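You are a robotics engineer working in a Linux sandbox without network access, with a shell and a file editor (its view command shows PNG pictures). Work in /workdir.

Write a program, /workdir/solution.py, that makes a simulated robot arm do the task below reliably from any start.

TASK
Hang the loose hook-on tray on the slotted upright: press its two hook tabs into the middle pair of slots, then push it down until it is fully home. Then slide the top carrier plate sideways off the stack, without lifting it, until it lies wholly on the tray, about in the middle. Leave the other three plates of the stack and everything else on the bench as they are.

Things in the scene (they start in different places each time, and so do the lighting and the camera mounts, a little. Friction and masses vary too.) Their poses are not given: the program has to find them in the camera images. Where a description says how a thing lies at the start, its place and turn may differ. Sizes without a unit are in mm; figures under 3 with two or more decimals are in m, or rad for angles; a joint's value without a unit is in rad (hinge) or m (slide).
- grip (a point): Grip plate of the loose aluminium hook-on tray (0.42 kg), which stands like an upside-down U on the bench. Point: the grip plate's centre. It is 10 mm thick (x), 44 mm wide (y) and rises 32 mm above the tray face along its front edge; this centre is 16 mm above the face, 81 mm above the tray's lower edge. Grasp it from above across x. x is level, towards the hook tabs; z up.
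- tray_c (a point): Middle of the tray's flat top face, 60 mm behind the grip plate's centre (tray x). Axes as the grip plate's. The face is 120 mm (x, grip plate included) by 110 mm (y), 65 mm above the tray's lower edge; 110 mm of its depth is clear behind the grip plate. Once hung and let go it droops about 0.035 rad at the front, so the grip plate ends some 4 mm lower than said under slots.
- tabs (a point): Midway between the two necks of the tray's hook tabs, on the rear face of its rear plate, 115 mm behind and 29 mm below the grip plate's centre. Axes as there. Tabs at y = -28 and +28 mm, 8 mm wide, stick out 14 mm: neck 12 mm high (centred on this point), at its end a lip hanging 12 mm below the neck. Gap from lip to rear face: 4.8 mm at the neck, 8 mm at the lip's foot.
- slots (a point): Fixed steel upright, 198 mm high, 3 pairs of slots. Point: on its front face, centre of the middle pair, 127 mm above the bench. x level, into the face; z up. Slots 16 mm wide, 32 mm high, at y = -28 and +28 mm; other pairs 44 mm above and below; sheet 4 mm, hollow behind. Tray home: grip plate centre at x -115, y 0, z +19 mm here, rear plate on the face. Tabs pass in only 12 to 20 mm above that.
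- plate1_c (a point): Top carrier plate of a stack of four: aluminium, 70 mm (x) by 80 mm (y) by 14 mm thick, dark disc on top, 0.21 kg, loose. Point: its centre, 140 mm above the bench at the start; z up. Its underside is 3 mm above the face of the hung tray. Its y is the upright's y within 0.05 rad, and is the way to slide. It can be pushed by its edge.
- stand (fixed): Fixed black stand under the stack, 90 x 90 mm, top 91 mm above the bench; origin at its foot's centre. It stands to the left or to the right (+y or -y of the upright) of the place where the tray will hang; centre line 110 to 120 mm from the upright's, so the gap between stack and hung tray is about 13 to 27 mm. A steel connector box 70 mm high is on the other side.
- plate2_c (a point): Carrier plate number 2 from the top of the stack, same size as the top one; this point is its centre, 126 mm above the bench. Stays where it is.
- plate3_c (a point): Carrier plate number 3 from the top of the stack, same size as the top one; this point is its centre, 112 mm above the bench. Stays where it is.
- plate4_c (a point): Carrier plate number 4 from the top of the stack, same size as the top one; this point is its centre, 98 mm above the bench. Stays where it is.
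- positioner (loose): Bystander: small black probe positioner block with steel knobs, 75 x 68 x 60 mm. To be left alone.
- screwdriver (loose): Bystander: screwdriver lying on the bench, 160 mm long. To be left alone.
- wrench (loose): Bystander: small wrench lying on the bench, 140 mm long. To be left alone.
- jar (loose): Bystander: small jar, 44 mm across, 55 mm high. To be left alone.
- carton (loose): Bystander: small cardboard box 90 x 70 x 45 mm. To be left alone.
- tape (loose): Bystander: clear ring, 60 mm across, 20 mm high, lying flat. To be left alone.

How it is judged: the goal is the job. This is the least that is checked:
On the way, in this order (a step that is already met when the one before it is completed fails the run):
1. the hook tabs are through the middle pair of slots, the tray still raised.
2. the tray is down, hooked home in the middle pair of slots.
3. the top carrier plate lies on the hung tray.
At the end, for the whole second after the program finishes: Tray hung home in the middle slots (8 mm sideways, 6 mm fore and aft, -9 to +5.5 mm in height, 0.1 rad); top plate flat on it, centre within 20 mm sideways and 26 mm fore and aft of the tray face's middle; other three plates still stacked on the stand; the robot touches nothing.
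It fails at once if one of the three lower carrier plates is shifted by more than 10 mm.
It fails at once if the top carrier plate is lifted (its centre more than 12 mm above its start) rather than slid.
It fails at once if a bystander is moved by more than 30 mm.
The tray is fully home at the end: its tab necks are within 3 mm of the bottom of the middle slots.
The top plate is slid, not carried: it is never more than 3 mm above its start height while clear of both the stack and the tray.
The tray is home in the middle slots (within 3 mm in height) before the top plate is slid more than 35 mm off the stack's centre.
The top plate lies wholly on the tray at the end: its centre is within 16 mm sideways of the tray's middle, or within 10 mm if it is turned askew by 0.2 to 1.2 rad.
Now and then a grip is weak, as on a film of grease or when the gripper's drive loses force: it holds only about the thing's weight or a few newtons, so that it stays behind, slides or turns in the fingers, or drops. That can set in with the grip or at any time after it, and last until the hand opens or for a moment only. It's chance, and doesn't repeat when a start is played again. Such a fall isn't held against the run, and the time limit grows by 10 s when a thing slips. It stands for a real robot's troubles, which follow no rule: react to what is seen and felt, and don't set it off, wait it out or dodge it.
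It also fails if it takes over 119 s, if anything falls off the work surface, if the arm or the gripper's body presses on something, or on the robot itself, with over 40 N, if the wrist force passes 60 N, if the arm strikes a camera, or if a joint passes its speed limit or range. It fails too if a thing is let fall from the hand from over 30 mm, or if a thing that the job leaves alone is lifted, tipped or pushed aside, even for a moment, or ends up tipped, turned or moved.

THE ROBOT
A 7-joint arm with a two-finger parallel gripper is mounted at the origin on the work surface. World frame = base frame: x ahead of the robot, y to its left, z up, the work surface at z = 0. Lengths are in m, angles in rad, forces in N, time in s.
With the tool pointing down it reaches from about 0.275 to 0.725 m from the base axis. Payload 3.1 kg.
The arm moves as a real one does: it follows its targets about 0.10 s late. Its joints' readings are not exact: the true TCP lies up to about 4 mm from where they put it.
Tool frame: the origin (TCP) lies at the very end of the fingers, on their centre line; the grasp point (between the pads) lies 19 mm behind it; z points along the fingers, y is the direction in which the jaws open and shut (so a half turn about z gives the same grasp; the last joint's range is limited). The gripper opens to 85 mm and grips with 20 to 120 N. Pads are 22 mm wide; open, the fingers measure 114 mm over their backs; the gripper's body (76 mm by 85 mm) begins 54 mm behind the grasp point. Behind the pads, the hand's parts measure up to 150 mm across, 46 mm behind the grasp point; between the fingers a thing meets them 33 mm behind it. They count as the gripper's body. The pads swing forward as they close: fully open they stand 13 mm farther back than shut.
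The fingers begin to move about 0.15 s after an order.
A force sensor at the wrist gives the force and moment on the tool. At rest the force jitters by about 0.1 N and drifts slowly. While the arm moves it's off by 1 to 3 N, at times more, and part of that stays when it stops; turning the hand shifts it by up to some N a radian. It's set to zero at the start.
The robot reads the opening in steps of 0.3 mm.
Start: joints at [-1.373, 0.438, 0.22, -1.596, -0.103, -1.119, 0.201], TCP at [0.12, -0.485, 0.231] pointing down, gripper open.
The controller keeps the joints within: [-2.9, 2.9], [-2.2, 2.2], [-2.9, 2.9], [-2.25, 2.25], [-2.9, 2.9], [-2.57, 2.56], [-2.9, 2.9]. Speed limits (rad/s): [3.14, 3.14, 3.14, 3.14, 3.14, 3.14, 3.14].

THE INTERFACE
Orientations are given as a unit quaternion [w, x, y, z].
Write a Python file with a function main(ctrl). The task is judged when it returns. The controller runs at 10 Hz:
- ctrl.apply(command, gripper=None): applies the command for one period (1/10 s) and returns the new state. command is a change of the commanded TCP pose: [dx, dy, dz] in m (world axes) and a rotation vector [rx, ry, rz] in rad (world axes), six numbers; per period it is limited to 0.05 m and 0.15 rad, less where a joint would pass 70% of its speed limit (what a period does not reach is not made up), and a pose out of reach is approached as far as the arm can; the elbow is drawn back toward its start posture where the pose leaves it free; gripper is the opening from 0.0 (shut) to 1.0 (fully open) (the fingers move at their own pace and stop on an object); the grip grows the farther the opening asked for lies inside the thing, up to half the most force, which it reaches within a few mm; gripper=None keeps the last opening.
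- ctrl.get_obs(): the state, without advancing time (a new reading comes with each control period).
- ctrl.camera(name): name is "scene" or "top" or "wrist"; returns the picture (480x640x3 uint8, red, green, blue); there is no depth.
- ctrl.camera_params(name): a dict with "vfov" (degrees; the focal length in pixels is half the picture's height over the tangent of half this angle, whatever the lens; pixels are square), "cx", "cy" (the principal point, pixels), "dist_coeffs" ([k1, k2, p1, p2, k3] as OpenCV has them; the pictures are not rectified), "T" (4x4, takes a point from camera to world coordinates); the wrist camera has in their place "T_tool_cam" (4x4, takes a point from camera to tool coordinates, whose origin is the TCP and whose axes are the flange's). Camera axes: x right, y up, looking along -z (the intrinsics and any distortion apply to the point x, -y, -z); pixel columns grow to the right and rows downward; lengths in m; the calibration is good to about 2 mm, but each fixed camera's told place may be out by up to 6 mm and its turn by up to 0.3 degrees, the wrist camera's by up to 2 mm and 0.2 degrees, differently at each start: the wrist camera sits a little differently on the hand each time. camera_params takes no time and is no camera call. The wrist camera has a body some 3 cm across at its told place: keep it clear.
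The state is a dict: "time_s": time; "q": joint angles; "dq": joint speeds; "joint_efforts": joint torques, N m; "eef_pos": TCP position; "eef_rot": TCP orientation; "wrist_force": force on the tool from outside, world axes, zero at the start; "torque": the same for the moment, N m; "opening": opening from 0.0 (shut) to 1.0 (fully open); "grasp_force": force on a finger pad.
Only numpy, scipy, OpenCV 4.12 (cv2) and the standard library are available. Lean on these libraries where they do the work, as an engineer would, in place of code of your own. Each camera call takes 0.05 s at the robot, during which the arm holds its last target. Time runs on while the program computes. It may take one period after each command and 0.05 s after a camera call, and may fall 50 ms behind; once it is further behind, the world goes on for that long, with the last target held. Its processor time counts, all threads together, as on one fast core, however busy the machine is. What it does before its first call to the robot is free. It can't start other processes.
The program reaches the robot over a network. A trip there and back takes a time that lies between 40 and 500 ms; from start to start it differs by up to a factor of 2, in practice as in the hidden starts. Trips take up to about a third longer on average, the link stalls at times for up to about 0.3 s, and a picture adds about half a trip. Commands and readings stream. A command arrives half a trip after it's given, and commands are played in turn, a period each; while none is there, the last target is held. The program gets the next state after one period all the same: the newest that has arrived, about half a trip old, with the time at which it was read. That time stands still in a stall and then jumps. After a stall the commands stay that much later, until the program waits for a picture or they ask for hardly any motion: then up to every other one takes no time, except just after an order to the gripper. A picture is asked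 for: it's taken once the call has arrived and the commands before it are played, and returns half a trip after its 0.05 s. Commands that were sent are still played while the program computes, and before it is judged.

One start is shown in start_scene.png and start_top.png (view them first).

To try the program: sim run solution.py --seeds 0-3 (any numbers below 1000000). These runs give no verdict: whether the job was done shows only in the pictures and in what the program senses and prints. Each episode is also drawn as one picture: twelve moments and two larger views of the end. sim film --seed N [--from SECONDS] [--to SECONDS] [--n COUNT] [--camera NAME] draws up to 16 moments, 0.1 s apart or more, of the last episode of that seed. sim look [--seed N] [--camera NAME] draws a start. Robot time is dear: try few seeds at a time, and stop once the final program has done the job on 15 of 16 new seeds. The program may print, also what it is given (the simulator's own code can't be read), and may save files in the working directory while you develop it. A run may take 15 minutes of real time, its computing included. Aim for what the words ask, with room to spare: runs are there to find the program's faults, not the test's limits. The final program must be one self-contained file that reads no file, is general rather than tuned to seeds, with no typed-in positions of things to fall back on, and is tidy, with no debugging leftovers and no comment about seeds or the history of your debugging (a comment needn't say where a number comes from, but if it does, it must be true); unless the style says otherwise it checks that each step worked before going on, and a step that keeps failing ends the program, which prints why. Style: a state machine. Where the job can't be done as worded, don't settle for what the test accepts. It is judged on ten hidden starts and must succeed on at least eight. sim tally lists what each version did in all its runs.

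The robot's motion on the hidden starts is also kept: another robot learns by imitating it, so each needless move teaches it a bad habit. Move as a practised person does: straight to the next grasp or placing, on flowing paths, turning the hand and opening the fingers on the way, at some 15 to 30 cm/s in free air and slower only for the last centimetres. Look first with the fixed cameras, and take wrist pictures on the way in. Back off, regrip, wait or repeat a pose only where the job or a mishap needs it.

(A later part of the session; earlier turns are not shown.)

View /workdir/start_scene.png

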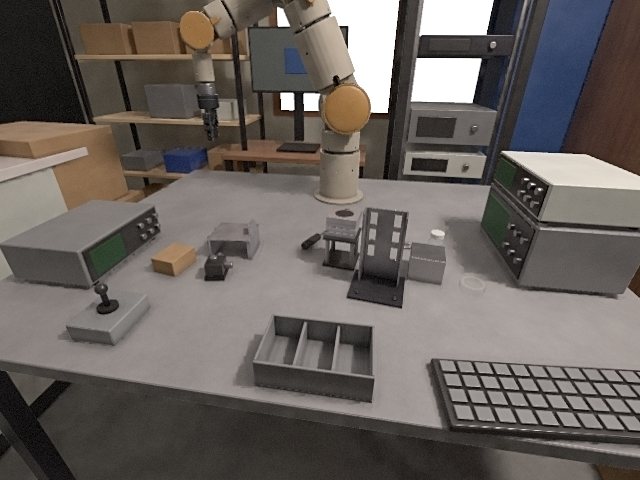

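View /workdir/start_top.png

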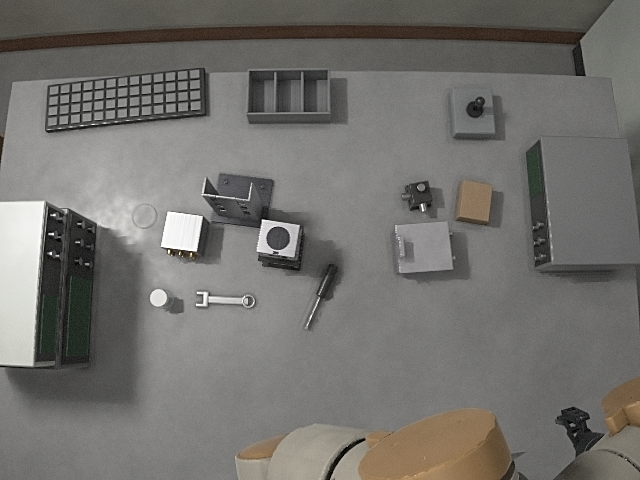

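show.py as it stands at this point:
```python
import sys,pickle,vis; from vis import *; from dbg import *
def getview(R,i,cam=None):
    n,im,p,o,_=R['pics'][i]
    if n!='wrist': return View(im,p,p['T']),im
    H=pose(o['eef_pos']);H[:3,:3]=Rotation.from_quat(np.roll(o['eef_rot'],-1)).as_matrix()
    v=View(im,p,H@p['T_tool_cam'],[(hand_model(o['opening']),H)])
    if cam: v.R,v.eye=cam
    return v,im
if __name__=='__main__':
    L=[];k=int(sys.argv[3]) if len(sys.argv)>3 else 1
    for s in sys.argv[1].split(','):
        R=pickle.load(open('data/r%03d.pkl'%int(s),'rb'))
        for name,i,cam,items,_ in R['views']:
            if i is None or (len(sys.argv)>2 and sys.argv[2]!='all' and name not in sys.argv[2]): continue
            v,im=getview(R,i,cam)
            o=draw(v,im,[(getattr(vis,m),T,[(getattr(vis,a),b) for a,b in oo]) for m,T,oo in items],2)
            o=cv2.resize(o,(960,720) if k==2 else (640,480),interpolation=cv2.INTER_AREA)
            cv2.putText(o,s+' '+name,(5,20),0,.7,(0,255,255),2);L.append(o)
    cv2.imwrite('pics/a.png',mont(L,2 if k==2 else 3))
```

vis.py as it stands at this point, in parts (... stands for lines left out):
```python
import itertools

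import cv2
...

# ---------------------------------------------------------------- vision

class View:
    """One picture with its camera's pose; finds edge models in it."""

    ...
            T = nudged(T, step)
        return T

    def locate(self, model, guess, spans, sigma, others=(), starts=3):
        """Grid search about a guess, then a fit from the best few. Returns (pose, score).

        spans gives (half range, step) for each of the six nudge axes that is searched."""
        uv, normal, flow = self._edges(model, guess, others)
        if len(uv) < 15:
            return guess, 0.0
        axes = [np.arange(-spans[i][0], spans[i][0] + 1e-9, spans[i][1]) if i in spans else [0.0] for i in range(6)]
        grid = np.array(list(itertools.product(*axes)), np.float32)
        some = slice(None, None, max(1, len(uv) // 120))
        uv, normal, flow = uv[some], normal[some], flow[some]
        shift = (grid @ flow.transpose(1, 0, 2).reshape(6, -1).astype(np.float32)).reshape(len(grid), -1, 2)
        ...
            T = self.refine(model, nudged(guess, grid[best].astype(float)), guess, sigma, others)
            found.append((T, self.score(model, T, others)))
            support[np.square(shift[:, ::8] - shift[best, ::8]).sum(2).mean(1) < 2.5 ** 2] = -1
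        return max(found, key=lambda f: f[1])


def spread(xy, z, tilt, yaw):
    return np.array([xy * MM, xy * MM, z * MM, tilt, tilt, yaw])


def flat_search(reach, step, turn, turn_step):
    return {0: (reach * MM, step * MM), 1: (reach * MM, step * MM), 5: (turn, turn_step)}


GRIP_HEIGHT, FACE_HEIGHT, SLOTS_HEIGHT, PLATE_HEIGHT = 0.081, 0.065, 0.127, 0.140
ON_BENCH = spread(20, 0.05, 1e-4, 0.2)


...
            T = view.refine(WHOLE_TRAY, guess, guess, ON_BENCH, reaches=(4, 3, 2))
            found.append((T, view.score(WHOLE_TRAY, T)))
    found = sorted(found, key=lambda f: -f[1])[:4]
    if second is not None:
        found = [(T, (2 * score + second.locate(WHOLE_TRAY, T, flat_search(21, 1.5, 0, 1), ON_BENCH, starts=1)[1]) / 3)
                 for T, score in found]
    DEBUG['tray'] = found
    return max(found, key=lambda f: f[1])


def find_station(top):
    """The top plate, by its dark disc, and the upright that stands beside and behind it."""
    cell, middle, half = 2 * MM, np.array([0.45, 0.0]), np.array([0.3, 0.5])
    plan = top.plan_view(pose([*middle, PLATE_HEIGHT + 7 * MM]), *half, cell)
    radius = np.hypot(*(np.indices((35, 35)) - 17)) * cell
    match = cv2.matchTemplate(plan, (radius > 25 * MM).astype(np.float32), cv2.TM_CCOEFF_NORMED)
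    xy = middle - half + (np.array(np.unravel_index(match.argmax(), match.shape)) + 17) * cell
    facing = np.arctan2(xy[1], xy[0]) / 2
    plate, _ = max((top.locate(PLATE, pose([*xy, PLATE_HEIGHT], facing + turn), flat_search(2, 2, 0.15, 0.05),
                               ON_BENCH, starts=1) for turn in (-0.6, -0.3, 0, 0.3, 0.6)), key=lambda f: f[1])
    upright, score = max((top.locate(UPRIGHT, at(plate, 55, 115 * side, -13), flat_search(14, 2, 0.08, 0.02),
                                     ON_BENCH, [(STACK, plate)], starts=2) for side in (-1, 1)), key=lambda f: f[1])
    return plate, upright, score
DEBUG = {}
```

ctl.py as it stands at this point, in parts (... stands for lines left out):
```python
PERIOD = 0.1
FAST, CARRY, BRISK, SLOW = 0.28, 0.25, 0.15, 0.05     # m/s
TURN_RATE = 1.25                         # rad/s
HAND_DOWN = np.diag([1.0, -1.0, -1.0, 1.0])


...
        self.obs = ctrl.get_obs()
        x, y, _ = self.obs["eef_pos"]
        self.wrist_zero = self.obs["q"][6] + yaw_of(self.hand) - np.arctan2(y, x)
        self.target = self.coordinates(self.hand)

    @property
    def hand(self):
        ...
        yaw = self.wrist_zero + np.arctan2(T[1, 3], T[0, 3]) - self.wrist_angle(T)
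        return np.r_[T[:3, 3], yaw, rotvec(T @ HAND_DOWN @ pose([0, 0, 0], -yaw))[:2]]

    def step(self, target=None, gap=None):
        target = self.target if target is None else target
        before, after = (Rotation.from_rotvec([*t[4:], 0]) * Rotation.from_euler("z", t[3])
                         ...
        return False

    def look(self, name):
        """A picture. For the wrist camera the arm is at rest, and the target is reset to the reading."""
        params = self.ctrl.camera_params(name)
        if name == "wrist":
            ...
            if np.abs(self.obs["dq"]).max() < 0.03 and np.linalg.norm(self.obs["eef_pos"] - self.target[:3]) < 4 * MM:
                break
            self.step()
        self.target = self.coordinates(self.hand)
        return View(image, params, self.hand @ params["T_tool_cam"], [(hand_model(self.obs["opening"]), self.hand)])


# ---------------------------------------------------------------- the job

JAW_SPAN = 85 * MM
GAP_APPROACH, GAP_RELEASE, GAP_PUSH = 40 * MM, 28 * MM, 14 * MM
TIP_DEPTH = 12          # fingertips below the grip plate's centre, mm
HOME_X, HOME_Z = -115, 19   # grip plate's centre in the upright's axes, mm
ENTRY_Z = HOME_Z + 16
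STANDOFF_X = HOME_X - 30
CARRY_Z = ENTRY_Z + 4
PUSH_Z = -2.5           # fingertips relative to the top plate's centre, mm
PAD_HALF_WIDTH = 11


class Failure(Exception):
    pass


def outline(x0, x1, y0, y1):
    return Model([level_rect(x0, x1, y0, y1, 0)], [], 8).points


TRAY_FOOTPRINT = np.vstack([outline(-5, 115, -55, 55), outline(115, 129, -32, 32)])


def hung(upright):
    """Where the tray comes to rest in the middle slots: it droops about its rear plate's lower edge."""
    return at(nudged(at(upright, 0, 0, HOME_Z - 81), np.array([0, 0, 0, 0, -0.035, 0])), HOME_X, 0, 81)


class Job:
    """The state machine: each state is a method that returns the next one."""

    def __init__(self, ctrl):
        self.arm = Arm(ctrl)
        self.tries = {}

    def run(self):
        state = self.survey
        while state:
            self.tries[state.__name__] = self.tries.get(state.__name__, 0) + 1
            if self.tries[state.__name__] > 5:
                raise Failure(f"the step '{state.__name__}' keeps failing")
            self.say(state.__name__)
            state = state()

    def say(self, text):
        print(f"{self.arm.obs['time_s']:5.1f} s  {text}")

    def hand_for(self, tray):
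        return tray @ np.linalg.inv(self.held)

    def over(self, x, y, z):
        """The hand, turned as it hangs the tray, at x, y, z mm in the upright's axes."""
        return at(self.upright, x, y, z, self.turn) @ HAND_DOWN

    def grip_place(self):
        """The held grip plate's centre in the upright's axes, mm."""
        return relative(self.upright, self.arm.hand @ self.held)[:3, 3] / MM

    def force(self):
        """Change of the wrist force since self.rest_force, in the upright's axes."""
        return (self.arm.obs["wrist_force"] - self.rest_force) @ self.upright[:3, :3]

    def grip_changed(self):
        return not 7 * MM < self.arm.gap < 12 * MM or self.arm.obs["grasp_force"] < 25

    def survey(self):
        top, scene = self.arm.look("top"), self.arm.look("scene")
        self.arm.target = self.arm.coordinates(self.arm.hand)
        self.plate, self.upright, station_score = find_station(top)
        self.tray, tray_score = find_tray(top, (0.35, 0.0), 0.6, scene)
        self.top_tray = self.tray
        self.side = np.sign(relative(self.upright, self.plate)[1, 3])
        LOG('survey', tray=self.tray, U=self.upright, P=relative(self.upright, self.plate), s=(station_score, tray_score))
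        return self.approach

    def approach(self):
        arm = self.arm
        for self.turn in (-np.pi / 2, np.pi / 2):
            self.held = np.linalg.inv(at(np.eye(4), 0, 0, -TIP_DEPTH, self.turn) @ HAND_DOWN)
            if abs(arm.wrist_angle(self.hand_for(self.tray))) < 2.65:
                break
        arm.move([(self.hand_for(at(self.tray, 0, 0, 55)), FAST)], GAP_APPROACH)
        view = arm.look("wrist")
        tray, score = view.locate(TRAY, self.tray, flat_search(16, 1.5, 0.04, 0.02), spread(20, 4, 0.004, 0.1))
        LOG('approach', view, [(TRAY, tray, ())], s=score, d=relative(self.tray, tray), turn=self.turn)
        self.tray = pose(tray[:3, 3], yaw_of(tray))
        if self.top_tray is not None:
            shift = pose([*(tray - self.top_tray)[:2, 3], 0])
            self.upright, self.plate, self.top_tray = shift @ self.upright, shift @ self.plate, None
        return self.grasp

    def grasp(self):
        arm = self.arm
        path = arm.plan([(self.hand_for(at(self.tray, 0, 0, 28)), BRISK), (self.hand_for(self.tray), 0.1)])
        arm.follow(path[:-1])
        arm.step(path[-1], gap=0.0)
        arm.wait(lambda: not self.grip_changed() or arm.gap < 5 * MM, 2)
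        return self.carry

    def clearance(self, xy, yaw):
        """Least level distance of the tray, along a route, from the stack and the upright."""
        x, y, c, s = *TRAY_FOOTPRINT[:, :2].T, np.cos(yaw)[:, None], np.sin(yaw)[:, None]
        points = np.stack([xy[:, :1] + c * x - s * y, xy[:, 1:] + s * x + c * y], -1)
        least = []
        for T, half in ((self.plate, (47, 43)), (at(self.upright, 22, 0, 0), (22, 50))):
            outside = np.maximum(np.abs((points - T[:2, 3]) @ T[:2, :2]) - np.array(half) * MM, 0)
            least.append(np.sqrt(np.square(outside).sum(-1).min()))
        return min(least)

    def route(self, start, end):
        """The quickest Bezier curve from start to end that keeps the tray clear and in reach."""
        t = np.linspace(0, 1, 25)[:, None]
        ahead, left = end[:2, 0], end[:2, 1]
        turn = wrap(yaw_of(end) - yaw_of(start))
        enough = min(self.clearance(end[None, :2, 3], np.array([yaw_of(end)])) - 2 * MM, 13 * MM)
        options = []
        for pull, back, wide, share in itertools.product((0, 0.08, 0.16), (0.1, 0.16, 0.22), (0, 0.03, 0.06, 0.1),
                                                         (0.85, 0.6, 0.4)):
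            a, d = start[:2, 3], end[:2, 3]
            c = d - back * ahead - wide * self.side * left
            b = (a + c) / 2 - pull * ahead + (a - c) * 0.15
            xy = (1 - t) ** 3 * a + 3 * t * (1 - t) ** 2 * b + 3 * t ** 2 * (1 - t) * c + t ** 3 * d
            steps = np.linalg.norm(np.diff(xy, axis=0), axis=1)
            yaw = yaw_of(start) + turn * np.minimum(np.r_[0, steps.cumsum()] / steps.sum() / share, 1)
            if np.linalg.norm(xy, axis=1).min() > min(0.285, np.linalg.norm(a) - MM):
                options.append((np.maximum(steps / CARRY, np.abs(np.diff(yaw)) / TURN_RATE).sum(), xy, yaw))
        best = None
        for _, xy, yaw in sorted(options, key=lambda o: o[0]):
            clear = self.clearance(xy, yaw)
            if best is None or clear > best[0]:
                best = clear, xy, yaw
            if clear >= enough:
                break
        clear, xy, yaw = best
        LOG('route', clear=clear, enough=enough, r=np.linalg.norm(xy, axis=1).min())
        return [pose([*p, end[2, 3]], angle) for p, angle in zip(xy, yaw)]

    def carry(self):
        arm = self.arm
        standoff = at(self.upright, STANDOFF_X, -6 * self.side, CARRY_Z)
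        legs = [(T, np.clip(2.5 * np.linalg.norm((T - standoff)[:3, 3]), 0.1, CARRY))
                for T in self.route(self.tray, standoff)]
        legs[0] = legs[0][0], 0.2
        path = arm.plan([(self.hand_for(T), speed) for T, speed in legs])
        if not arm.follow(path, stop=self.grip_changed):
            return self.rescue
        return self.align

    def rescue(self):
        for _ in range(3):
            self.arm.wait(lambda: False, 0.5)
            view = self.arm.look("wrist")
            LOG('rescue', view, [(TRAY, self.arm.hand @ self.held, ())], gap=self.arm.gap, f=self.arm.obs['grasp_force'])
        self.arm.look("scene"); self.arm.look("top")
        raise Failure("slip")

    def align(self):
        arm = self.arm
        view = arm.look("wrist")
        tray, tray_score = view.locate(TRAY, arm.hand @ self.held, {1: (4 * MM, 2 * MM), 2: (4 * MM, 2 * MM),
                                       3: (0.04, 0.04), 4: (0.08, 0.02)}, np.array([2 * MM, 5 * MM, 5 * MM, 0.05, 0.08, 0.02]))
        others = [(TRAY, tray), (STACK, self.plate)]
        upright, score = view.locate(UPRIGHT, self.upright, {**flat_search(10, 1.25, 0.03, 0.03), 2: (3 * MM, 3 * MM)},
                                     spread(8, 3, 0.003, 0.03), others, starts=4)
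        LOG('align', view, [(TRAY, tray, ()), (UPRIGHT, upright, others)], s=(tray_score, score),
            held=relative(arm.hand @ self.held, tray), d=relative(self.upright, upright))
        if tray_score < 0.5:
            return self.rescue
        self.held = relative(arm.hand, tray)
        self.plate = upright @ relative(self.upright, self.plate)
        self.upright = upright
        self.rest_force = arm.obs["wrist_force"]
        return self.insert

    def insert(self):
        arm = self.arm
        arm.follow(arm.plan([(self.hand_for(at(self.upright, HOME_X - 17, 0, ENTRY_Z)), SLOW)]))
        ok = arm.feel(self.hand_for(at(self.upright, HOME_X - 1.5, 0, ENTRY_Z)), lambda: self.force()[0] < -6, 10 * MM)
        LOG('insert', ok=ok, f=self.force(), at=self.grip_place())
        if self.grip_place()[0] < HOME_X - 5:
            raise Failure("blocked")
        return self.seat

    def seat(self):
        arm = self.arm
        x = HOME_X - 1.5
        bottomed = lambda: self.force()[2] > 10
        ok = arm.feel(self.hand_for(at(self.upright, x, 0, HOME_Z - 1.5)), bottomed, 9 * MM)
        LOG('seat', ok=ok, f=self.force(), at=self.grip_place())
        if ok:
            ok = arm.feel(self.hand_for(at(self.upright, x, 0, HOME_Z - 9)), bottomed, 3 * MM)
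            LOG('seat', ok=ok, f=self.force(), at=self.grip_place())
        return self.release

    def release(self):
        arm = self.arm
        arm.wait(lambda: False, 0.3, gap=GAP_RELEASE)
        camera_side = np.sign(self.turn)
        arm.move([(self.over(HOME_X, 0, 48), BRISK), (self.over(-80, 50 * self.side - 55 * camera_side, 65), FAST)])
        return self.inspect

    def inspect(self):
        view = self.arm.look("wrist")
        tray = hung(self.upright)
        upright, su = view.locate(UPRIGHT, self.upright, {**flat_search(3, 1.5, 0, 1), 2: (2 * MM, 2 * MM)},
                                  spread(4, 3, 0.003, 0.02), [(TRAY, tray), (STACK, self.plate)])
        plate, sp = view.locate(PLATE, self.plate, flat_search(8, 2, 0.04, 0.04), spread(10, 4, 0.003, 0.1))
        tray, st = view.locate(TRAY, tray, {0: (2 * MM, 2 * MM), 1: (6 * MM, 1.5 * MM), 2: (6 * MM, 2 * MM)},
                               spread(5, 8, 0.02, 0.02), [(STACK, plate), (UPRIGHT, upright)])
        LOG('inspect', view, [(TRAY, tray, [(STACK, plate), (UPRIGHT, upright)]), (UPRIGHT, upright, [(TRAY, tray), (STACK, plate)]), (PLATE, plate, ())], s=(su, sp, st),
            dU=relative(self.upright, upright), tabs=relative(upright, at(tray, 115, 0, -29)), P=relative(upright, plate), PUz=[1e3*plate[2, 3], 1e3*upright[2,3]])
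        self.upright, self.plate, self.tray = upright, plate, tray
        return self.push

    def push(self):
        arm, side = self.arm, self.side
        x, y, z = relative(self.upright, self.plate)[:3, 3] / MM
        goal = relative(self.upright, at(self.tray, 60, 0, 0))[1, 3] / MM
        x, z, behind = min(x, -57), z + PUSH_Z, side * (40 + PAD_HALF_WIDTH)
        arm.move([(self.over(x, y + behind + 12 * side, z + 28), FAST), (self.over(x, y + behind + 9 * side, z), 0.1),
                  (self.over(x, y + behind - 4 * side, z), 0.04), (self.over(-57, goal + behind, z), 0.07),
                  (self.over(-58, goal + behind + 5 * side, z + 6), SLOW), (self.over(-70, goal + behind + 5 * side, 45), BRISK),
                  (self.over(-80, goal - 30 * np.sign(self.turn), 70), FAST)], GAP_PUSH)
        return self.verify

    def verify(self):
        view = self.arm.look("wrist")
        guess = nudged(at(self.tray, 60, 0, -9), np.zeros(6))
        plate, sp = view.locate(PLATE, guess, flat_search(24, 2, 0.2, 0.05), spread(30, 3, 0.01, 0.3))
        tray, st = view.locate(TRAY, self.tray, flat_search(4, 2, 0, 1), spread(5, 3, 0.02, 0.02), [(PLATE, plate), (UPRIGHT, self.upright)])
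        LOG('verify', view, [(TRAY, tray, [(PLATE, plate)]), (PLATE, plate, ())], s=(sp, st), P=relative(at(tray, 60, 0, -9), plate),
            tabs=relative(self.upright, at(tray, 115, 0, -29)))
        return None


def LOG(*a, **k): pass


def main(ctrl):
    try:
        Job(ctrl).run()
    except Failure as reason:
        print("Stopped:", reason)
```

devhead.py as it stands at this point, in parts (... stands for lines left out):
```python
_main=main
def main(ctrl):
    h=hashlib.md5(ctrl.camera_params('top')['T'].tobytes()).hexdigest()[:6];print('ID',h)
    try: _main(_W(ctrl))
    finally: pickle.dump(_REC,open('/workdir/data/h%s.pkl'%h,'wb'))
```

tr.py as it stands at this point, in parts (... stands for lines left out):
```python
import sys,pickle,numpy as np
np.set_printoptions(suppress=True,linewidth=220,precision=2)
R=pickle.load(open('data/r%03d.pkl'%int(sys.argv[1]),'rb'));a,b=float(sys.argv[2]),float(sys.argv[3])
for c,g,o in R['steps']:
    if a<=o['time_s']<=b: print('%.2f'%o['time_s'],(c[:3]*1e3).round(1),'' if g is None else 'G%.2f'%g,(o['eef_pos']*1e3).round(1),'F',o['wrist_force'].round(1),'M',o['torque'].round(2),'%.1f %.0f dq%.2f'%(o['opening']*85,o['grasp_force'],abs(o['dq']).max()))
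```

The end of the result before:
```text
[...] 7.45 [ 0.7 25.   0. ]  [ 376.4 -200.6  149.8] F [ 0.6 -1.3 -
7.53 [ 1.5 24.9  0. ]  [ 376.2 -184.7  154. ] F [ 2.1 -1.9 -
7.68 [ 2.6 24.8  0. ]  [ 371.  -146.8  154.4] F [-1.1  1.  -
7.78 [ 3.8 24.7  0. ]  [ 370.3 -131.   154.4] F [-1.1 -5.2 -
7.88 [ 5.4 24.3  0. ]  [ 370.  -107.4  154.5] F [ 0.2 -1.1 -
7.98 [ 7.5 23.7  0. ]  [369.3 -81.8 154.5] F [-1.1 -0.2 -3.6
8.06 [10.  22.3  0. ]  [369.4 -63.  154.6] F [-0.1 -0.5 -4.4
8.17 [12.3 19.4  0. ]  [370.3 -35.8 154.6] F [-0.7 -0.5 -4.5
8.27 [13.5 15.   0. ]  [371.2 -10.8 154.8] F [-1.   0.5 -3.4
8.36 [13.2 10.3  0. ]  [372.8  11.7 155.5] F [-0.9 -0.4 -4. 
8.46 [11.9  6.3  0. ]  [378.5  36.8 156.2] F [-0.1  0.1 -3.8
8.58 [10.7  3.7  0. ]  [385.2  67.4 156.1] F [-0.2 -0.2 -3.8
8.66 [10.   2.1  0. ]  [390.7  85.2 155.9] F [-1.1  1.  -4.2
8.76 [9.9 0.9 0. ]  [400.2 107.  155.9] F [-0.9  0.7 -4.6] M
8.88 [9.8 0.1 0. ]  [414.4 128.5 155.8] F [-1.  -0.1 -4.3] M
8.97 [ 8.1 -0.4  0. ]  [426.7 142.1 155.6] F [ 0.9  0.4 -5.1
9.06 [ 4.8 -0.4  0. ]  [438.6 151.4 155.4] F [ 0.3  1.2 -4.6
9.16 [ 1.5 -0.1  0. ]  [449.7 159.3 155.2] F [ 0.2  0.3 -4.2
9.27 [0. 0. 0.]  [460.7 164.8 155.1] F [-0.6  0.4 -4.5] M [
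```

```bash
cd /workdir; python3 - <<'E'
s=open('vis.py').read()
s=s.replace("    DEBUG['tray'] = found\n","").replace("DEBUG = {}\n","")
s=s.replace('''def spread(xy, z, tilt, yaw):
''','''def spread(xy, z, tilt, yaw):
    """Prior uncertainty of a pose, from millimetres and radians."""
''').replace('''def flat_search(reach, step, turn, turn_step):
    return {0: (reach * MM, step * MM), 1: (reach * MM, step * MM), 5: (turn, turn_step)}
''','''def spans(**ranges):
    """A search grid from axis=(half range, step): x, y, z in mm; roll, pitch, yaw in rad."""
    axes = []
    for name, unit in zip(("x", "y", "z", "roll", "pitch", "yaw"), (MM, MM, MM, 1, 1, 1)):
        half, step = ranges.get(name, (0, 1))
        axes.append(np.arange(-(half // step), half // step + 1) * step * unit)
    return np.array(list(itertools.product(*axes)), np.float32)
'''.replace("np.arange(-(half // step), half // step + 1)","np.arange(-round(half / step), round(half / step) + 1)"))
s=s.replace('''    def locate(self, model, guess, spans, sigma, others=(), starts=3):
        """Grid search about a guess, then a fit from the best few. Returns (pose, score).

        spans gives (half range, step) for each of the six nudge axes that is searched."""''','''    def locate(self, model, guess, grid, sigma, others=(), starts=3):
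        """Try a grid of nudges about a guess, then fit from the best few. Returns (pose, score)."""''')
s=s.replace('''        axes = [np.arange(-spans[i][0], spans[i][0] + 1e-9, spans[i][1]) if i in spans else [0.0] for i in range(6)]
        grid = np.array(list(itertools.product(*axes)), np.float32)
''','')
s=s.replace("        return max(found, key=lambda f: f[1])","        return best_of(found)").replace("    return max(found, key=lambda f: f[1])","    return best_of(found)")
s=s.replace("class View:",'''def best_of(fits):
    return max(fits, key=lambda fit: fit[1])


class View:''')
s=s.replace("GRIP_HEIGHT, FACE_HEIGHT, SLOTS_HEIGHT, PLATE_HEIGHT = 0.081, 0.065, 0.127, 0.140\n","GRIP_HEIGHT, FACE_HEIGHT, PLATE_HEIGHT = 0.081, 0.065, 0.140\nFOUND = 0.48            # least score at which a thing counts as seen\n")
a=s.index('    if second is not None:');
s=s[:a]+'''    if second is not None:
        grid = spans(x=(21, 1.5), y=(21, 1.5))
        found = [(T, (2 * score + second.locate(WHOLE_TRAY, T, grid, ON_BENCH, starts=1)[1]) / 3)
                 for T, score in found]
    return best_of(found)


def find_station(top):
    """The top plate, by its dark disc, and the upright that stands beside and behind it."""
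    cell, middle, half = 2 * MM, np.array([0.45, 0.0]), np.array([0.3, 0.5])
    plan = top.plan_view(pose([*middle, PLATE_HEIGHT + 7 * MM]), *half, cell)
    radius = np.hypot(*(np.indices((35, 35)) - 17)) * cell
    match = cv2.matchTemplate(plan, (radius > 25 * MM).astype(np.float32), cv2.TM_CCOEFF_NORMED)
    for _ in range(3):
        peak = np.array(np.unravel_index(match.argmax(), match.shape))
        xy = middle - half + (peak + 17) * cell
        facing = np.arctan2(xy[1], xy[0]) / 2
        plate, _ = best_of(top.locate(PLATE, pose([*xy, PLATE_HEIGHT], facing + turn),
                                      spans(x=(2, 2), y=(2, 2), yaw=(0.15, 0.05)), ON_BENCH, starts=1)
                           for turn in (-0.6, -0.3, 0, 0.3, 0.6))
        upright, score = best_of(top.locate(UPRIGHT, at(plate, 55, 115 * side, -13),
                                            spans(x=(14, 2), y=(14, 2), yaw=(0.08, 0.02)), ON_BENCH, [(STACK, plate)])
                                 for side in (-1, 1))
        if score >= FOUND:
            break
        cv2.circle(match, peak[::-1].tolist(), 15, -1, cv2.FILLED)
    return plate, upright, score


def fit_standing_tray(view, guess):
    """The tray from close above: level, or else leaning on something after a fall."""
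    tray, score = view.locate(TRAY, guess, spans(x=(16.5, 1.5), y=(16.5, 1.5), yaw=(0.04, 0.02)),
                              spread(20, 4, 0.004, 0.1))
    level = pose(tray[:3, 3], yaw_of(tray)), score
    if score > 0.62:
        return level
    leaning = []
    for roll, pitch in itertools.product((-0.2, 0, 0.2), repeat=2):
        middle = at(guess, 55, 0, 55 * (abs(roll) + abs(pitch)))
        start = at(nudged(middle, np.array([0, 0, 0, roll, pitch, 0])), -55, 0, 0)
        T, _ = view.locate(TRAY, start, spans(x=(20, 2.5), y=(20, 2.5), z=(8, 4), yaw=(0.04, 0.04)),
                           spread(20, 15, 0.2, 0.1), starts=1)
        T = view.refine(TRAY, T, T, spread(20, 15, 0.2, 0.1), reaches=(6, 5, 4, 3, 2, 1.5))
        leaning.append((T, view.score(TRAY, T)))
    return best_of(leaning) if best_of(leaning)[1] > score + 0.08 else level


def fit_held_tray(view, guess):
    """The tray in the fingers: where it was gripped, unless it has clearly slid or turned."""
    firm = view.locate(TRAY, guess, spans(x=(2, 1), y=(2, 1), z=(2, 2)),
                       np.array([1.5 * MM, 2 * MM, 1.5 * MM, 0.008, 0.006, 0.008]))
    loose = view.locate(TRAY, guess, spans(x=(1.5, 1.5), y=(6, 2), z=(12, 2), roll=(0.06, 0.06), pitch=(0.08, 0.02)),
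                        np.array([2 * MM, 5 * MM, 8 * MM, 0.08, 0.1, 0.02]), starts=4)
    return loose if loose[1] > firm[1] + 0.04 else firm
'''
s='''"""Hang the hook-on tray on the slotted upright, then slide the top carrier plate onto it.

Things are found by fitting edge models to the pictures: roughly in the fixed cameras, then
exactly in the wrist camera, which sees the held tray and the slots in one picture.
"""
'''+s
open('vis.py','w').write(s)

s=open('ctl.py').read()
a=s.index('    def feel(');b=s.index('    def wait(')
s=s[:a]+'''    def feel(self, T, blocked, lead, within=1.5 * MM):
        """Go straight to T, slowing down as the command gets `lead` ahead of the last reading, so
        that late readings cannot build up force. True once read to be `within` of T, False if blocked."""
        start, end = self.target, self.coordinates(T)
        length = max(np.linalg.norm(end[:3] - start[:3]), 1e-6)
        way = (end[:3] - start[:3]) / length
        done, idle = 0.0, 0
        while not blocked() and idle < 15:
            reached = np.clip((self.obs["eef_pos"] - start[:3]) @ way, 0, done)
            if done >= length and reached > length - within:
                return True
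            advance = max(0.22 * (reached + lead - done), 0)
            idle = idle + 1 if min(advance, length - done) < 0.05 * MM else 0
            done = min(done + advance, length)
            self.step(start + (end - start) * done / length)
        return False

'''+s[b:]
a=s.index('    def wait(');b=s.index('    def look(')
s=s[:a]+'''    def wait(self, seconds, gap=None, until=None):
        self.follow([self.target] * round(seconds / PERIOD), gap, until)

'''+s[b:]
s=s[:s.index('# ---------------------------------------------------------------- the job')]
s=s.replace("HAND_DOWN = np","JAW_SPAN = 85 * MM\nHAND_DOWN = np")
s+='''# ---------------------------------------------------------------- the job

GAP_APPROACH, GAP_RELEASE, GAP_PUSH = 40 * MM, 28 * MM, 14 * MM
TIP_DEPTH = 10.5            # fingertips below the grip plate's centre, mm
HOME_X, HOME_Z = -115, 19   # the grip plate's centre in the upright's axes, mm
ENTRY_Z = HOME_Z + 16
STANDOFF_X, CARRY_Z = HOME_X - 30, ENTRY_Z + 4
ENTRY_TRIALS = ((0, 0), (0, 1.5), (0, -2), (2, 0), (-2, 0))   # y, z offsets of successive tries, mm
PUSH_X = -57                # the fingers' line: the tray's middle, and clear of the upright
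PUSH_REACH = 40 + 11        # half the plate plus half a pad, mm
MAX_TRIES = 6
TRAY_FOOTPRINT = Model([level_rect(-5, 115, -55, 55, 0), level_rect(115, 129, -32, 32, 0)], [], 8).points


class Failure(Exception):
    pass


def hung(upright):
    """Where the tray comes to rest in the middle slots: it droops about its rear plate's lower edge."""
    return at(nudged(at(upright, 0, 0, HOME_Z - 81), np.array([0, 0, 0, 0, -0.04, 0])), HOME_X, 0, 81)


def clearances(xy, yaw, plate, upright):
    """Level distance of the tray from the stack and the upright, at each place along a route."""
    x, y, c, s = *TRAY_FOOTPRINT[:, :2].T, np.cos(yaw)[:, None], np.sin(yaw)[:, None]
    points = np.stack([xy[:, :1] + c * x - s * y, xy[:, 1:] + s * x + c * y], -1)
    distances = []
    for T, half in ((plate, (47, 43)), (at(upright, 22, 0, 0), (22, 50))):
        outside = np.maximum(np.abs((points - T[:2, 3]) @ T[:2, :2]) - np.array(half) * MM, 0)
        distances.append(np.sqrt(np.square(outside).sum(-1).min(-1)))
    return np.minimum(*distances)


def plan_route(start, end, turn, plate, upright):
    """Tray poses along the quickest level Bezier curve that keeps it clear and within reach."""
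    t = np.linspace(0, 1, 25)[:, None]
    a, d, ahead = start[:2, 3], end[:2, 3], end[:2, 0]
    away = -np.sign(relative(upright, plate)[1, 3]) * end[:2, 1]
    enough = min(clearances(d[None], np.array([yaw_of(end)]), plate, upright)[0] - 2 * MM, 13 * MM)
    run_in = min(1.0, np.linalg.norm(d - a) / 0.15)
    options = []
    for pull, back, wide, share in itertools.product((0, 0.08, 0.16), (0.1, 0.16, 0.22), (0, 0.03, 0.06, 0.1),
                                                     (0.85, 0.6, 0.4)):
        c = d - run_in * back * ahead + run_in * wide * away
        b = 0.65 * a + 0.35 * c - pull * ahead
        xy = (1 - t) ** 3 * a + 3 * t * (1 - t) ** 2 * b + 3 * t ** 2 * (1 - t) * c + t ** 3 * d
        steps = np.linalg.norm(np.diff(xy, axis=0), axis=1)
        yaw = yaw_of(start) + turn * np.minimum(np.r_[0, steps.cumsum()] / steps.sum() / share, 1)
        options.append((np.maximum(steps / CARRY, np.abs(np.diff(yaw)) / TURN_RATE).sum(), xy, yaw))
    rated = []
    for _, xy, yaw in sorted(options, key=lambda option: option[0]):
        too_near = np.maximum(enough - clearances(xy, yaw, plate, upright), 0)
        out_of_reach = np.maximum(min(0.285, np.linalg.norm(a) - MM) - np.linalg.norm(xy, axis=1), 0)
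        rated.append(((xy, yaw), -np.sum(too_near + 0.3 * out_of_reach)))
        if rated[-1][1] == 0:
            break
    LOG('route', pen=best_of(rated)[1], enough=enough, n=len(rated))
    return [pose([*p, end[2, 3]], angle) for p, angle in zip(*best_of(rated)[0])]


class Job:
    """The state machine: each state is a method that returns the next state, or None when done.

    survey > approach > grasp > carry > align > insert > seat > release > inspect > push > verify
    After a mishap: check_grip, put_down, search, back_out, press."""

    def __init__(self, ctrl):
        self.arm = Arm(ctrl)
        self.tries = collections.Counter()
        self.tray = self.plate = self.upright = None    # poses in the arm's own coordinates
        self.surveyed_tray = None   # the tray as the top camera first placed it
        self.turn = 0.0             # the hand's yaw relative to the tray
        self.held = None            # the tray in tool axes
        self.pick = None            # where the tray was last picked up
        self.route = []             # tray poses from above there to the upright
        self.rest_force = np.zeros(3)
        self.blocked_entries = 0
        self.push_level = 0.0       # the top plate's centre on the stack, mm above the middle slots

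    def run(self):
        state = self.survey
        while state:
            self.tries[state.__name__] += 1
            if self.tries[state.__name__] > MAX_TRIES:
                raise Failure(f"the step '{state.__name__}' keeps failing")
            self.say(state.__name__)
            state = state()

    # ---- helpers

    def say(self, text):
        print(f"{self.arm.obs['time_s']:5.1f} s  {text}")

    def ideal_grip(self):
        return np.linalg.inv(pose([0, 0, -TIP_DEPTH * MM], self.turn) @ HAND_DOWN)

    def hand_for(self, tray):
        return tray @ np.linalg.inv(self.held)

    def holding_at(self, x, y, z):
        """The hand pose that puts the held grip plate at x, y, z mm in the upright's axes."""
        return self.hand_for(at(self.upright, x, y, z))

    def over(self, x, y, z):
        """The hand, turned as it hangs the tray, at x, y, z mm in the upright's axes."""
        return at(self.upright, x, y, z, self.turn) @ HAND_DOWN

    def place_of(self, T):
        """Where T is in the upright's axes, mm."""
        return relative(self.upright, T)[:3, 3] / MM

    def stack_side(self):
        return np.sign(self.place_of(self.plate)[1])

    def vantage(self):
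        """Where the wrist camera sees the hung tray, the slots and the stack."""
        return self.over(-80, 50 * self.stack_side() - 55 * np.sign(self.turn), 65)

    def force(self):
        """Change of the wrist force since self.rest_force, in the upright's axes."""
        return (self.arm.obs["wrist_force"] - self.rest_force) @ self.upright[:3, :3]

    def bumped(self):
        return np.linalg.norm(self.arm.obs["wrist_force"]) > 22

    def grip_firm(self):
        return 7 * MM < self.arm.gap < 12 * MM and self.arm.obs["grasp_force"] > 25

    def grip_empty(self):
        return self.arm.gap < 5 * MM

    def measure_grip(self, view):
        """Update self.held from a wrist picture; False if the grip is not fit to go on with."""
        if self.grip_empty():
            return False
        tray, score = fit_held_tray(view, self.arm.hand @ self.held)
        LOG('held', view, [(TRAY, tray, ())], s=score, slip=relative(self.arm.hand @ self.ideal_grip(), tray), gap=self.arm.gap, f=self.arm.obs['grasp_force'])
        if score < FOUND:
            return False
        self.held = relative(self.arm.hand, tray)
        slip = relative(self.ideal_grip(), self.held)
        return self.grip_firm() and np.linalg.norm(slip[:3, 3]) < 9 * MM and np.linalg.norm(rotvec(slip)) < 0.1

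    def route_index(self):
        """The place on the route that is nearest to the held tray."""
        here = self.arm.coordinates(self.arm.hand)
        gaps = [(self.arm.coordinates(self.hand_for(T)) - here)[[0, 1, 3]] * [1, 1, 0.1] for T in self.route]
        return int(np.linalg.norm(gaps, axis=1).argmin())

    # ---- states: fetching the tray

    def survey(self):
        """Find everything roughly with the fixed cameras."""
        top, scene = self.arm.look("top"), self.arm.look("scene")
        self.plate, self.upright, station_score = find_station(top)
        self.tray, tray_score = find_tray(top, (0.35, 0.0), 0.6, scene)
        LOG('survey', tray=self.tray, U=self.upright, P=relative(self.upright, self.plate), s=(station_score, tray_score))
        if min(station_score, tray_score) < FOUND - 0.06:
            self.say("the tray or the upright is not seen")
            return self.survey
        self.surveyed_tray = self.tray
        self.arm.adopt_reading()
        return self.approach

    def approach(self):
        """Go above the grip plate and measure the tray with the wrist camera."""
        arm = self.arm
        for turn in (-np.pi / 2, np.pi / 2):    # the first of these gives the wider view of the slots
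            self.turn = turn
            self.held = self.ideal_grip()
            if abs(arm.wrist_angle(self.hand_for(self.tray))) < 2.65:
                break
        arm.move([(self.hand_for(at(self.tray, 0, 0, 55)), FAST)], GAP_APPROACH)
        view = arm.look("wrist")
        tray, score = fit_standing_tray(view, self.tray)
        LOG('approach', view, [(TRAY, tray, ())], s=score, d=relative(self.tray, tray), turn=self.turn)
        surveyed, self.surveyed_tray = self.surveyed_tray, None
        if score < FOUND:
            return self.search
        if surveyed is not None:    # the top camera is out by about as much at the upright as here
            shift = pose([*(tray - surveyed)[:2, 3], 0])
            self.upright, self.plate = shift @ self.upright, shift @ self.plate
        self.tray = tray
        return self.grasp

    def grasp(self):
        """Come down round the grip plate and close on it."""
        arm = self.arm
        standoff = at(self.upright, STANDOFF_X, -5 * self.stack_side(), CARRY_Z)
        turn = arm.coordinates(self.hand_for(standoff))[3] - arm.coordinates(self.hand_for(self.tray))[3]
        if not arm.move([(self.hand_for(at(self.tray, 0, 0, 28)), BRISK), (self.hand_for(self.tray), 0.09)],
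                        stop=self.bumped):
            return self.approach
        arm.step(gap=0.0)
        self.pick, self.route = self.tray, plan_route(self.tray, standoff, turn, self.plate, self.upright)
        arm.wait(2, until=lambda: self.grip_firm() or self.grip_empty())
        if not self.grip_firm():
            self.say("no firm grip")
            arm.wait(0.4, GAP_APPROACH)
            return self.approach
        return self.carry

    def carry(self):
        """Lift the tray and swing it round to just in front of the slots."""
        end = self.route[-1][:3, 3]
        legs = [(self.hand_for(T), np.clip(2.5 * np.linalg.norm(T[:3, 3] - end), 0.1, CARRY))
                for T in self.route[self.route_index():]]
        legs[0] = legs[0][0], min(legs[0][1], 0.2)
        if self.arm.move(legs, stop=lambda: not self.grip_firm() or self.bumped()):
            return self.align
        return self.check_grip

    # ---- states: hanging it

    def align(self):
        """Measure the held tray and the slots in one wrist picture."""
        arm = self.arm
        view = arm.look("wrist")
        if not self.measure_grip(view):
            return self.put_down
        others = [(TRAY, arm.hand @ self.held), (STACK, self.plate)]
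        upright, score = view.locate(UPRIGHT, self.upright, spans(x=(11, 1.25), y=(11, 1.25), z=(3, 3), yaw=(0.03, 0.03)),
                                     spread(8, 3, 0.003, 0.03), others, starts=4)
        LOG('align', view, [(TRAY, others[0][1], ()), (UPRIGHT, upright, others)], s=score, d=relative(self.upright, upright))
        if score < FOUND - 0.08:
            self.say("the slots are not seen")
            arm.move([(self.holding_at(STANDOFF_X - 4, 0, CARRY_Z + 8 * self.tries["align"]), SLOW)])
            return self.align
        self.plate = upright @ relative(self.upright, self.plate)
        self.upright = upright
        self.rest_force = arm.obs["wrist_force"]
        return self.insert

    def insert(self):
        """Feel the tabs through the slots until the rear plate is at the face."""
        arm = self.arm
        y, z = ENTRY_TRIALS[self.blocked_entries % len(ENTRY_TRIALS)] + np.array([0, ENTRY_Z])
        arm.move([(self.holding_at(HOME_X - 18, y, z), SLOW)])
        arm.feel(self.holding_at(HOME_X - 1.5, y, z), lambda: self.force()[0] < -6 or self.grip_empty(), 10 * MM, 3 * MM)
        LOG('insert', f=self.force(), at=self.place_of(arm.hand @ self.held))
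        if self.grip_empty():
            return self.release
        return self.seat if self.place_of(arm.hand @ self.held)[0] > HOME_X - 5 else self.back_out

    def seat(self):
        """Push the tray down until the necks bear on the bottom of the slots."""
        arm = self.arm
        y = self.place_of(arm.hand @ self.held)[1]

        def bottomed():
            return self.force()[2] > 10 or self.bumped()

        if arm.feel(self.holding_at(HOME_X - 1.5, y, HOME_Z - 1.5), bottomed, 9 * MM, 2.5 * MM):
            arm.feel(self.holding_at(HOME_X - 1.5, y, HOME_Z - 9), bottomed, 3.5 * MM)
        LOG('seat', f=self.force(), at=self.place_of(arm.hand @ self.held))
        on_the_sill = self.place_of(arm.hand @ self.held)[2] > HOME_Z + 8
        return self.back_out if on_the_sill else self.release

    def release(self):
        """Let go and rise towards the stack."""
        self.arm.wait(0.3, GAP_RELEASE)
        self.arm.move([(self.over(HOME_X, 0, 48), BRISK), (self.vantage(), FAST)])
        return self.inspect

    def inspect(self):
        """See that the tray hangs home, and measure the top plate."""
        view = self.arm.look("wrist")
        home = hung(self.upright)
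        upright, upright_score = view.locate(UPRIGHT, self.upright, spans(x=(3, 1.5), y=(3, 1.5), z=(2, 2)),
                                             spread(4, 3, 0.003, 0.02), [(TRAY, home), (STACK, self.plate)])
        plate, plate_score = view.locate(PLATE, self.plate, spans(x=(8, 2), y=(8, 2), yaw=(0.04, 0.04)),
                                         spread(10, 4, 0.003, 0.1))
        tray, tray_score = best_of(view.locate(TRAY, at(hung(upright), 0, 0, z), spans(x=(2, 2), y=(6, 1.5), z=(4, 2)),
                                               spread(4, 6, 0.015, 0.02), [(STACK, plate), (UPRIGHT, upright)])
                                   for z in (0, 10))
        LOG('inspect', view, [(TRAY, tray, [(STACK, plate), (UPRIGHT, upright)]), (UPRIGHT, upright, [(TRAY, tray), (STACK, plate)]), (PLATE, plate, ())], s=(upright_score, plate_score, tray_score), dU=relative(self.upright, upright), tabs=relative(upright, at(tray, 115, 0, -29)), P=relative(upright, plate), PUz=[1e3*plate[2, 3], 1e3*upright[2,3]])
        if tray_score < FOUND:
            self.say("the tray is not on the upright")
            self.tray = at(self.upright, STANDOFF_X, 0, 0)
            return self.search
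        if plate_score < FOUND:
            self.say("the top plate is not seen")
            return self.inspect
        self.upright, self.plate, self.tray = upright, plate, tray
        # Both the slots and the plate tell how high the necks are: at home, 10 and 23 mm below them.
        necks = self.place_of(at(tray, 115, 0, -29))[2]
        raised = necks + (10 + 23 - self.place_of(plate)[2]) / 2
        self.say(f"the necks are seen {raised:+.1f} mm from home")
        if raised > 3:
            return self.press
        # The plate's known height and its measured height are each a few millimetres out.
        self.push_level = (0.4 * PLATE_HEIGHT + 0.6 * (plate[2, 3] + MM) - upright[2, 3]) / MM
        return self.push

    # ---- states: sliding the plate

    def push(self):
        """Slide the top plate to the tray's middle with both fingertips on its outer edge.

        The fingers meet it high, because the arm dips as it changes direction, and sink on the
        way, because the plate drops as it leaves the stack."""
        x, y, _ = self.place_of(self.plate)
        goal = self.place_of(at(self.tray, 60, 0, 0))[1]
        side = np.sign(y - goal)
        start_x = min(x, PUSH_X)
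        end_x = min(start_x + PUSH_X - x, PUSH_X)
        start, end = y + side * PUSH_REACH, goal + side * (PUSH_REACH - 3)
        low = self.push_level - 2.3 - min(self.tries["push"] - 1, 1.5)
        high = low + (4 if abs(y) > 60 else 1)
        above = self.push_level + 28
        self.arm.move([(self.over(start_x, start + 17 * side, above), FAST),
                       (self.over(start_x, start + 12 * side, high), 0.09),
                       (self.over(start_x, start - 4 * side, high), SLOW),
                       (self.over((start_x + end_x) / 2, (start + end) / 2, low), 0.08),
                       (self.over(end_x, end, low), 0.07),
                       (self.over(end_x, end, low), SLOW),
                       (self.over(end_x - 1, end + 5 * side, low + 6), SLOW),
                       (self.over(end_x - 12, end + 5 * side, 45), BRISK),
                       (self.over(-80, goal - 30 * np.sign(self.turn), 70), FAST)], GAP_PUSH, self.bumped)
        if self.bumped():
            self.say("the push met resistance")
            self.arm.move([(at(self.arm.hand, 0, 0, -50), BRISK), (self.over(-80, goal, 70), BRISK)])
        return self.verify

    def verify(self):
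        """See that the plate lies in the middle of the tray, and that the tray still hangs home."""
        view = self.arm.look("wrist")
        grid = spans(x=(16, 2), y=(24, 2), yaw=(0.2, 0.05))
        last = relative(self.tray, self.plate)[1, 3] / MM
        for y, z in ((0, -9), (0.4 * last, -6), (0.7 * last, -3), (last, -3)):
            plate, score = view.locate(PLATE, at(self.tray, 60, y, z), grid, spread(30, 3, 0.015, 0.3))
            if score > FOUND + 0.15:
                break
        tray, tray_score = view.locate(TRAY, self.tray, spans(x=(4, 2), y=(6, 2)), spread(5, 3, 0.02, 0.02),
                                       [(PLATE, plate), (UPRIGHT, self.upright)])
        LOG('verify', view, [(TRAY, tray, [(PLATE, plate)]), (PLATE, plate, ())], s=(score, tray_score), P=relative(at(tray, 60, 0, -9), plate), tabs=relative(self.upright, at(tray, 115, 0, -29)))
        if min(score, tray_score + 0.06) < FOUND:
            self.say("the plate or the tray is not seen")
            return self.verify
        self.plate, self.tray = plate, tray
        lie = relative(at(tray, 60, 0, -9), plate)
        x, y, _ = lie[:3, 3] / MM
        self.say(f"the plate is {x:+.1f} mm (x), {y:+.1f} mm (y) from the tray's middle, turned {yaw_of(lie):+.2f} rad")
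        if abs(y) > 9:
            return self.push
        if abs(x) > 20:
            raise Failure("the plate lies too far fore or aft, and a sideways push cannot mend that")
        self.say("done")
        return None

    # ---- states: mishaps

    def check_grip(self):
        """The grip changed on the way: go on only if the tray still sits well in the fingers."""
        self.tray = self.arm.hand @ self.held
        if self.grip_empty():
            return self.search
        return self.carry if self.measure_grip(self.arm.look("wrist")) else self.put_down

    def put_down(self):
        """Take a badly held tray back to where it stood, which is known to be clear, for a new grip."""
        arm = self.arm
        corners = np.array(list(itertools.product((-5, 115), (-50, 50), [-81]))) * MM
        slip = relative(self.ideal_grip(), self.held)
        sag = max(-81 - transform(slip, corners)[:, 2].min() / MM, 0 if self.grip_firm() else 25)
        self.held = self.ideal_grip()
        if not self.grip_empty():
            legs = [(self.hand_for(at(T, 0, 0, sag)), 0.2) for T in self.route[:self.route_index()][::-1]]
            arm.move([*legs, (self.hand_for(at(self.pick, 0, 0, sag + 10)), BRISK)],
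                     stop=lambda: self.grip_empty() or self.bumped())
            self.rest_force = arm.obs["wrist_force"]
        if self.grip_empty():
            self.tray = arm.hand @ self.held
            return self.search
        if self.bumped():
            arm.move([(at(arm.hand, 0, 0, -20), BRISK)])
            return self.check_grip
        arm.feel(self.hand_for(self.pick), lambda: self.force()[2] > 12, 12 * MM)
        arm.wait(0.4, GAP_APPROACH)
        self.tray = self.pick
        return self.approach

    def search(self):
        """Find a lost tray: below where it was last known to be, or else with the fixed cameras."""
        arm, height = self.arm, 0.24
        self.held = self.ideal_grip()
        guess = pose([*self.tray[:2, 3], height], yaw_of(self.tray))
        lookout = self.hand_for(at(guess, 30, -25 * np.sign(self.turn), 0))
        risen = arm.commanded()
        risen[2, 3] = max(risen[2, 3], height - 0.03)
        arm.move([(risen, FAST), (lookout, FAST)], GAP_APPROACH)
        view = arm.look("wrist")
        tray, score = find_tray(view, at(guess, 55, 0, 0)[:2, 3], 0.25)
        tray, score = fit_standing_tray(view, tray)
        LOG('search', view, [(TRAY, tray, ())], s=score, tray=tray)
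        if score < FOUND:
            bearing = np.arctan2(lookout[1, 3], lookout[0, 3])
            aside = 0.35 if bearing < -0.3 else -0.35
            arm.move([(pose([0, 0, 0.02], k * aside) @ lookout, FAST) for k in (1, 2)])
            tray, score = find_tray(arm.look("top"), (0.35, 0.0), 0.6, arm.look("scene"))
            LOG('search2', s=score, tray=tray)
            if score < FOUND - 0.06:
                raise Failure("the tray is not to be seen standing on its legs, so it cannot be gripped")
            arm.move([(pose([*tray[:2, 3], height], yaw_of(arm.hand)) @ HAND_DOWN, FAST)])
        self.tray = tray
        return self.approach

    def back_out(self):
        """The tabs missed the slots: draw back and measure again."""
        self.blocked_entries += 1
        x, y, z = self.place_of(self.arm.hand @ self.held)
        self.arm.move([(self.holding_at(x - 1, y, max(z, ENTRY_Z)), SLOW), (self.holding_at(x - 1, y, ENTRY_Z), SLOW),
                       (self.holding_at(STANDOFF_X, y, ENTRY_Z), SLOW), (self.holding_at(STANDOFF_X, 0, CARRY_Z), SLOW)])
        return self.align

    def press(self):
        """The tray hangs short of home: push its face down with the shut fingers."""
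        arm = self.arm
        face = self.place_of(at(self.tray, 58, 0, -16))[2]
        arm.move([(self.over(PUSH_X, 0, 45), FAST), (self.over(PUSH_X, 0, face + 7), 0.08)], 0.0)
        self.rest_force = arm.obs["wrist_force"]
        arm.feel(self.over(PUSH_X, 0, HOME_Z - 23), lambda: self.force()[2] > 15, 5 * MM)
        arm.move([(self.over(PUSH_X - 5, 0, 45), BRISK), (self.vantage(), FAST)], GAP_PUSH)
        return self.inspect


def main(ctrl):
    try:
        Job(ctrl).run()
    except Failure as reason:
        print("Stopped:", reason)
'''
s=s.replace('''        self.target = self.coordinates(self.hand)
        return View(image''','''        self.adopt_reading()
        return View(image''')
s=s.replace('''    def step(self, target=None''','''    def adopt_reading(self):
        """With the arm at rest in free air, count further moves from where it is read to be."""
        self.target = self.coordinates(self.hand)

    def commanded(self):
        """The current target as a pose, without its tilt."""
        return pose(self.target[:3], self.target[3]) @ HAND_DOWN

    def step(self, target=None''')
s=s.replace("For the wrist camera the arm is at rest, and the target is reset to the reading.","A wrist picture is taken at rest, and paired with the reading there.")
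open('ctl.py','w').write(s)
s=open('vis.py').read().replace("import itertools","import collections\nimport itertools");open('vis.py','w').write(s)
s=open('devhead.py').read()
s=s.replace("    try: _main(_W(ctrl))","    try:\n        w=_W(ctrl);_main(w);w.camera('top')")
open('devhead.py','w').write(s)
E
cat > off.py <<'E'
from show import *
import time
np.set_printoptions(suppress=True,precision=3)
for s in range(7):
  R=pickle.load(open('data/r%03d.pkl'%s,'rb'));out=[]
  for name,i,cam,items,k in R['views']:
    if i is None: continue
    v,im=getview(R,i,cam);T=items[0][1];t=time.process_time()
    if name=='approach':
        out.append('app %.2f'%fit_standing_tray(v,T)[1]);out.append('(%.2fs)'%(time.process_time()-t))
        out.append('wrong '+str(np.array([fit_standing_tray(v,q)[1] for q in quarter_turns(at(T,55,0,0))[1:]])))
        F,sc=find_tray(v,T[:2,3],.25);out.append('find %.2f %s'%(sc,(relative(T,F)[:2,3]*1e3).round()))
    if name=='align': out.append('held %.2f'%fit_held_tray(v,T)[1]);out.append('(%.2fs)'%(time.process_time()-t))
    if name=='inspect':
        g=spans(x=(2, 2), y=(6, 1.5), z=(4, 2));out.append('insp %.2f absent %.2f'%tuple(v.locate(TRAY,at(T,dx,dy,dz),g,spread(4,6,.015,.02),[(UPRIGHT,items[1][1])])[1] for dx,dy,dz in((0,0,0),(30,0,60))))
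  print(s,*out)
E
OMP_NUM_THREADS=1 python3 off.py
```

```text
0 app 0.74 (0.07s) wrong [0.422 0.389 0.515] find 0.74 [0. 0.] held 0.68 (0.20s) insp 0.81 absent 0.23
1 app 0.61 (0.63s) wrong [0.439 0.337 0.496] find 0.57 [-0.  0.] held 0.71 (0.16s) insp 0.70 absent 0.37
2 app 0.74 (0.06s) wrong [0.53  0.357 0.506] find 0.71 [-0. -0.] held 0.76 (0.21s) insp 0.71 absent 0.21
3 app 0.70 (0.06s) wrong [0.482 0.329 0.465] find 0.67 [-0. -0.] held 0.69 (0.17s) insp 0.69 absent 0.21
4 app 0.75 (0.05s) wrong [0.423 0.424 0.503] find 0.61 [ 1. -0.] held 0.73 (0.15s) insp 0.72 absent 0.28
5 app 0.73 (0.05s) wrong [0.516 0.37  0.507] find 0.73 [-0. -0.] held 0.69 (0.15s) insp 0.64 absent 0.31
6 app 0.72 (0.05s) wrong [0.528 0.355 0.534] find 0.75 [0. 0.] held 0.70 (0.19s) insp 0.80 absent 0.27
```

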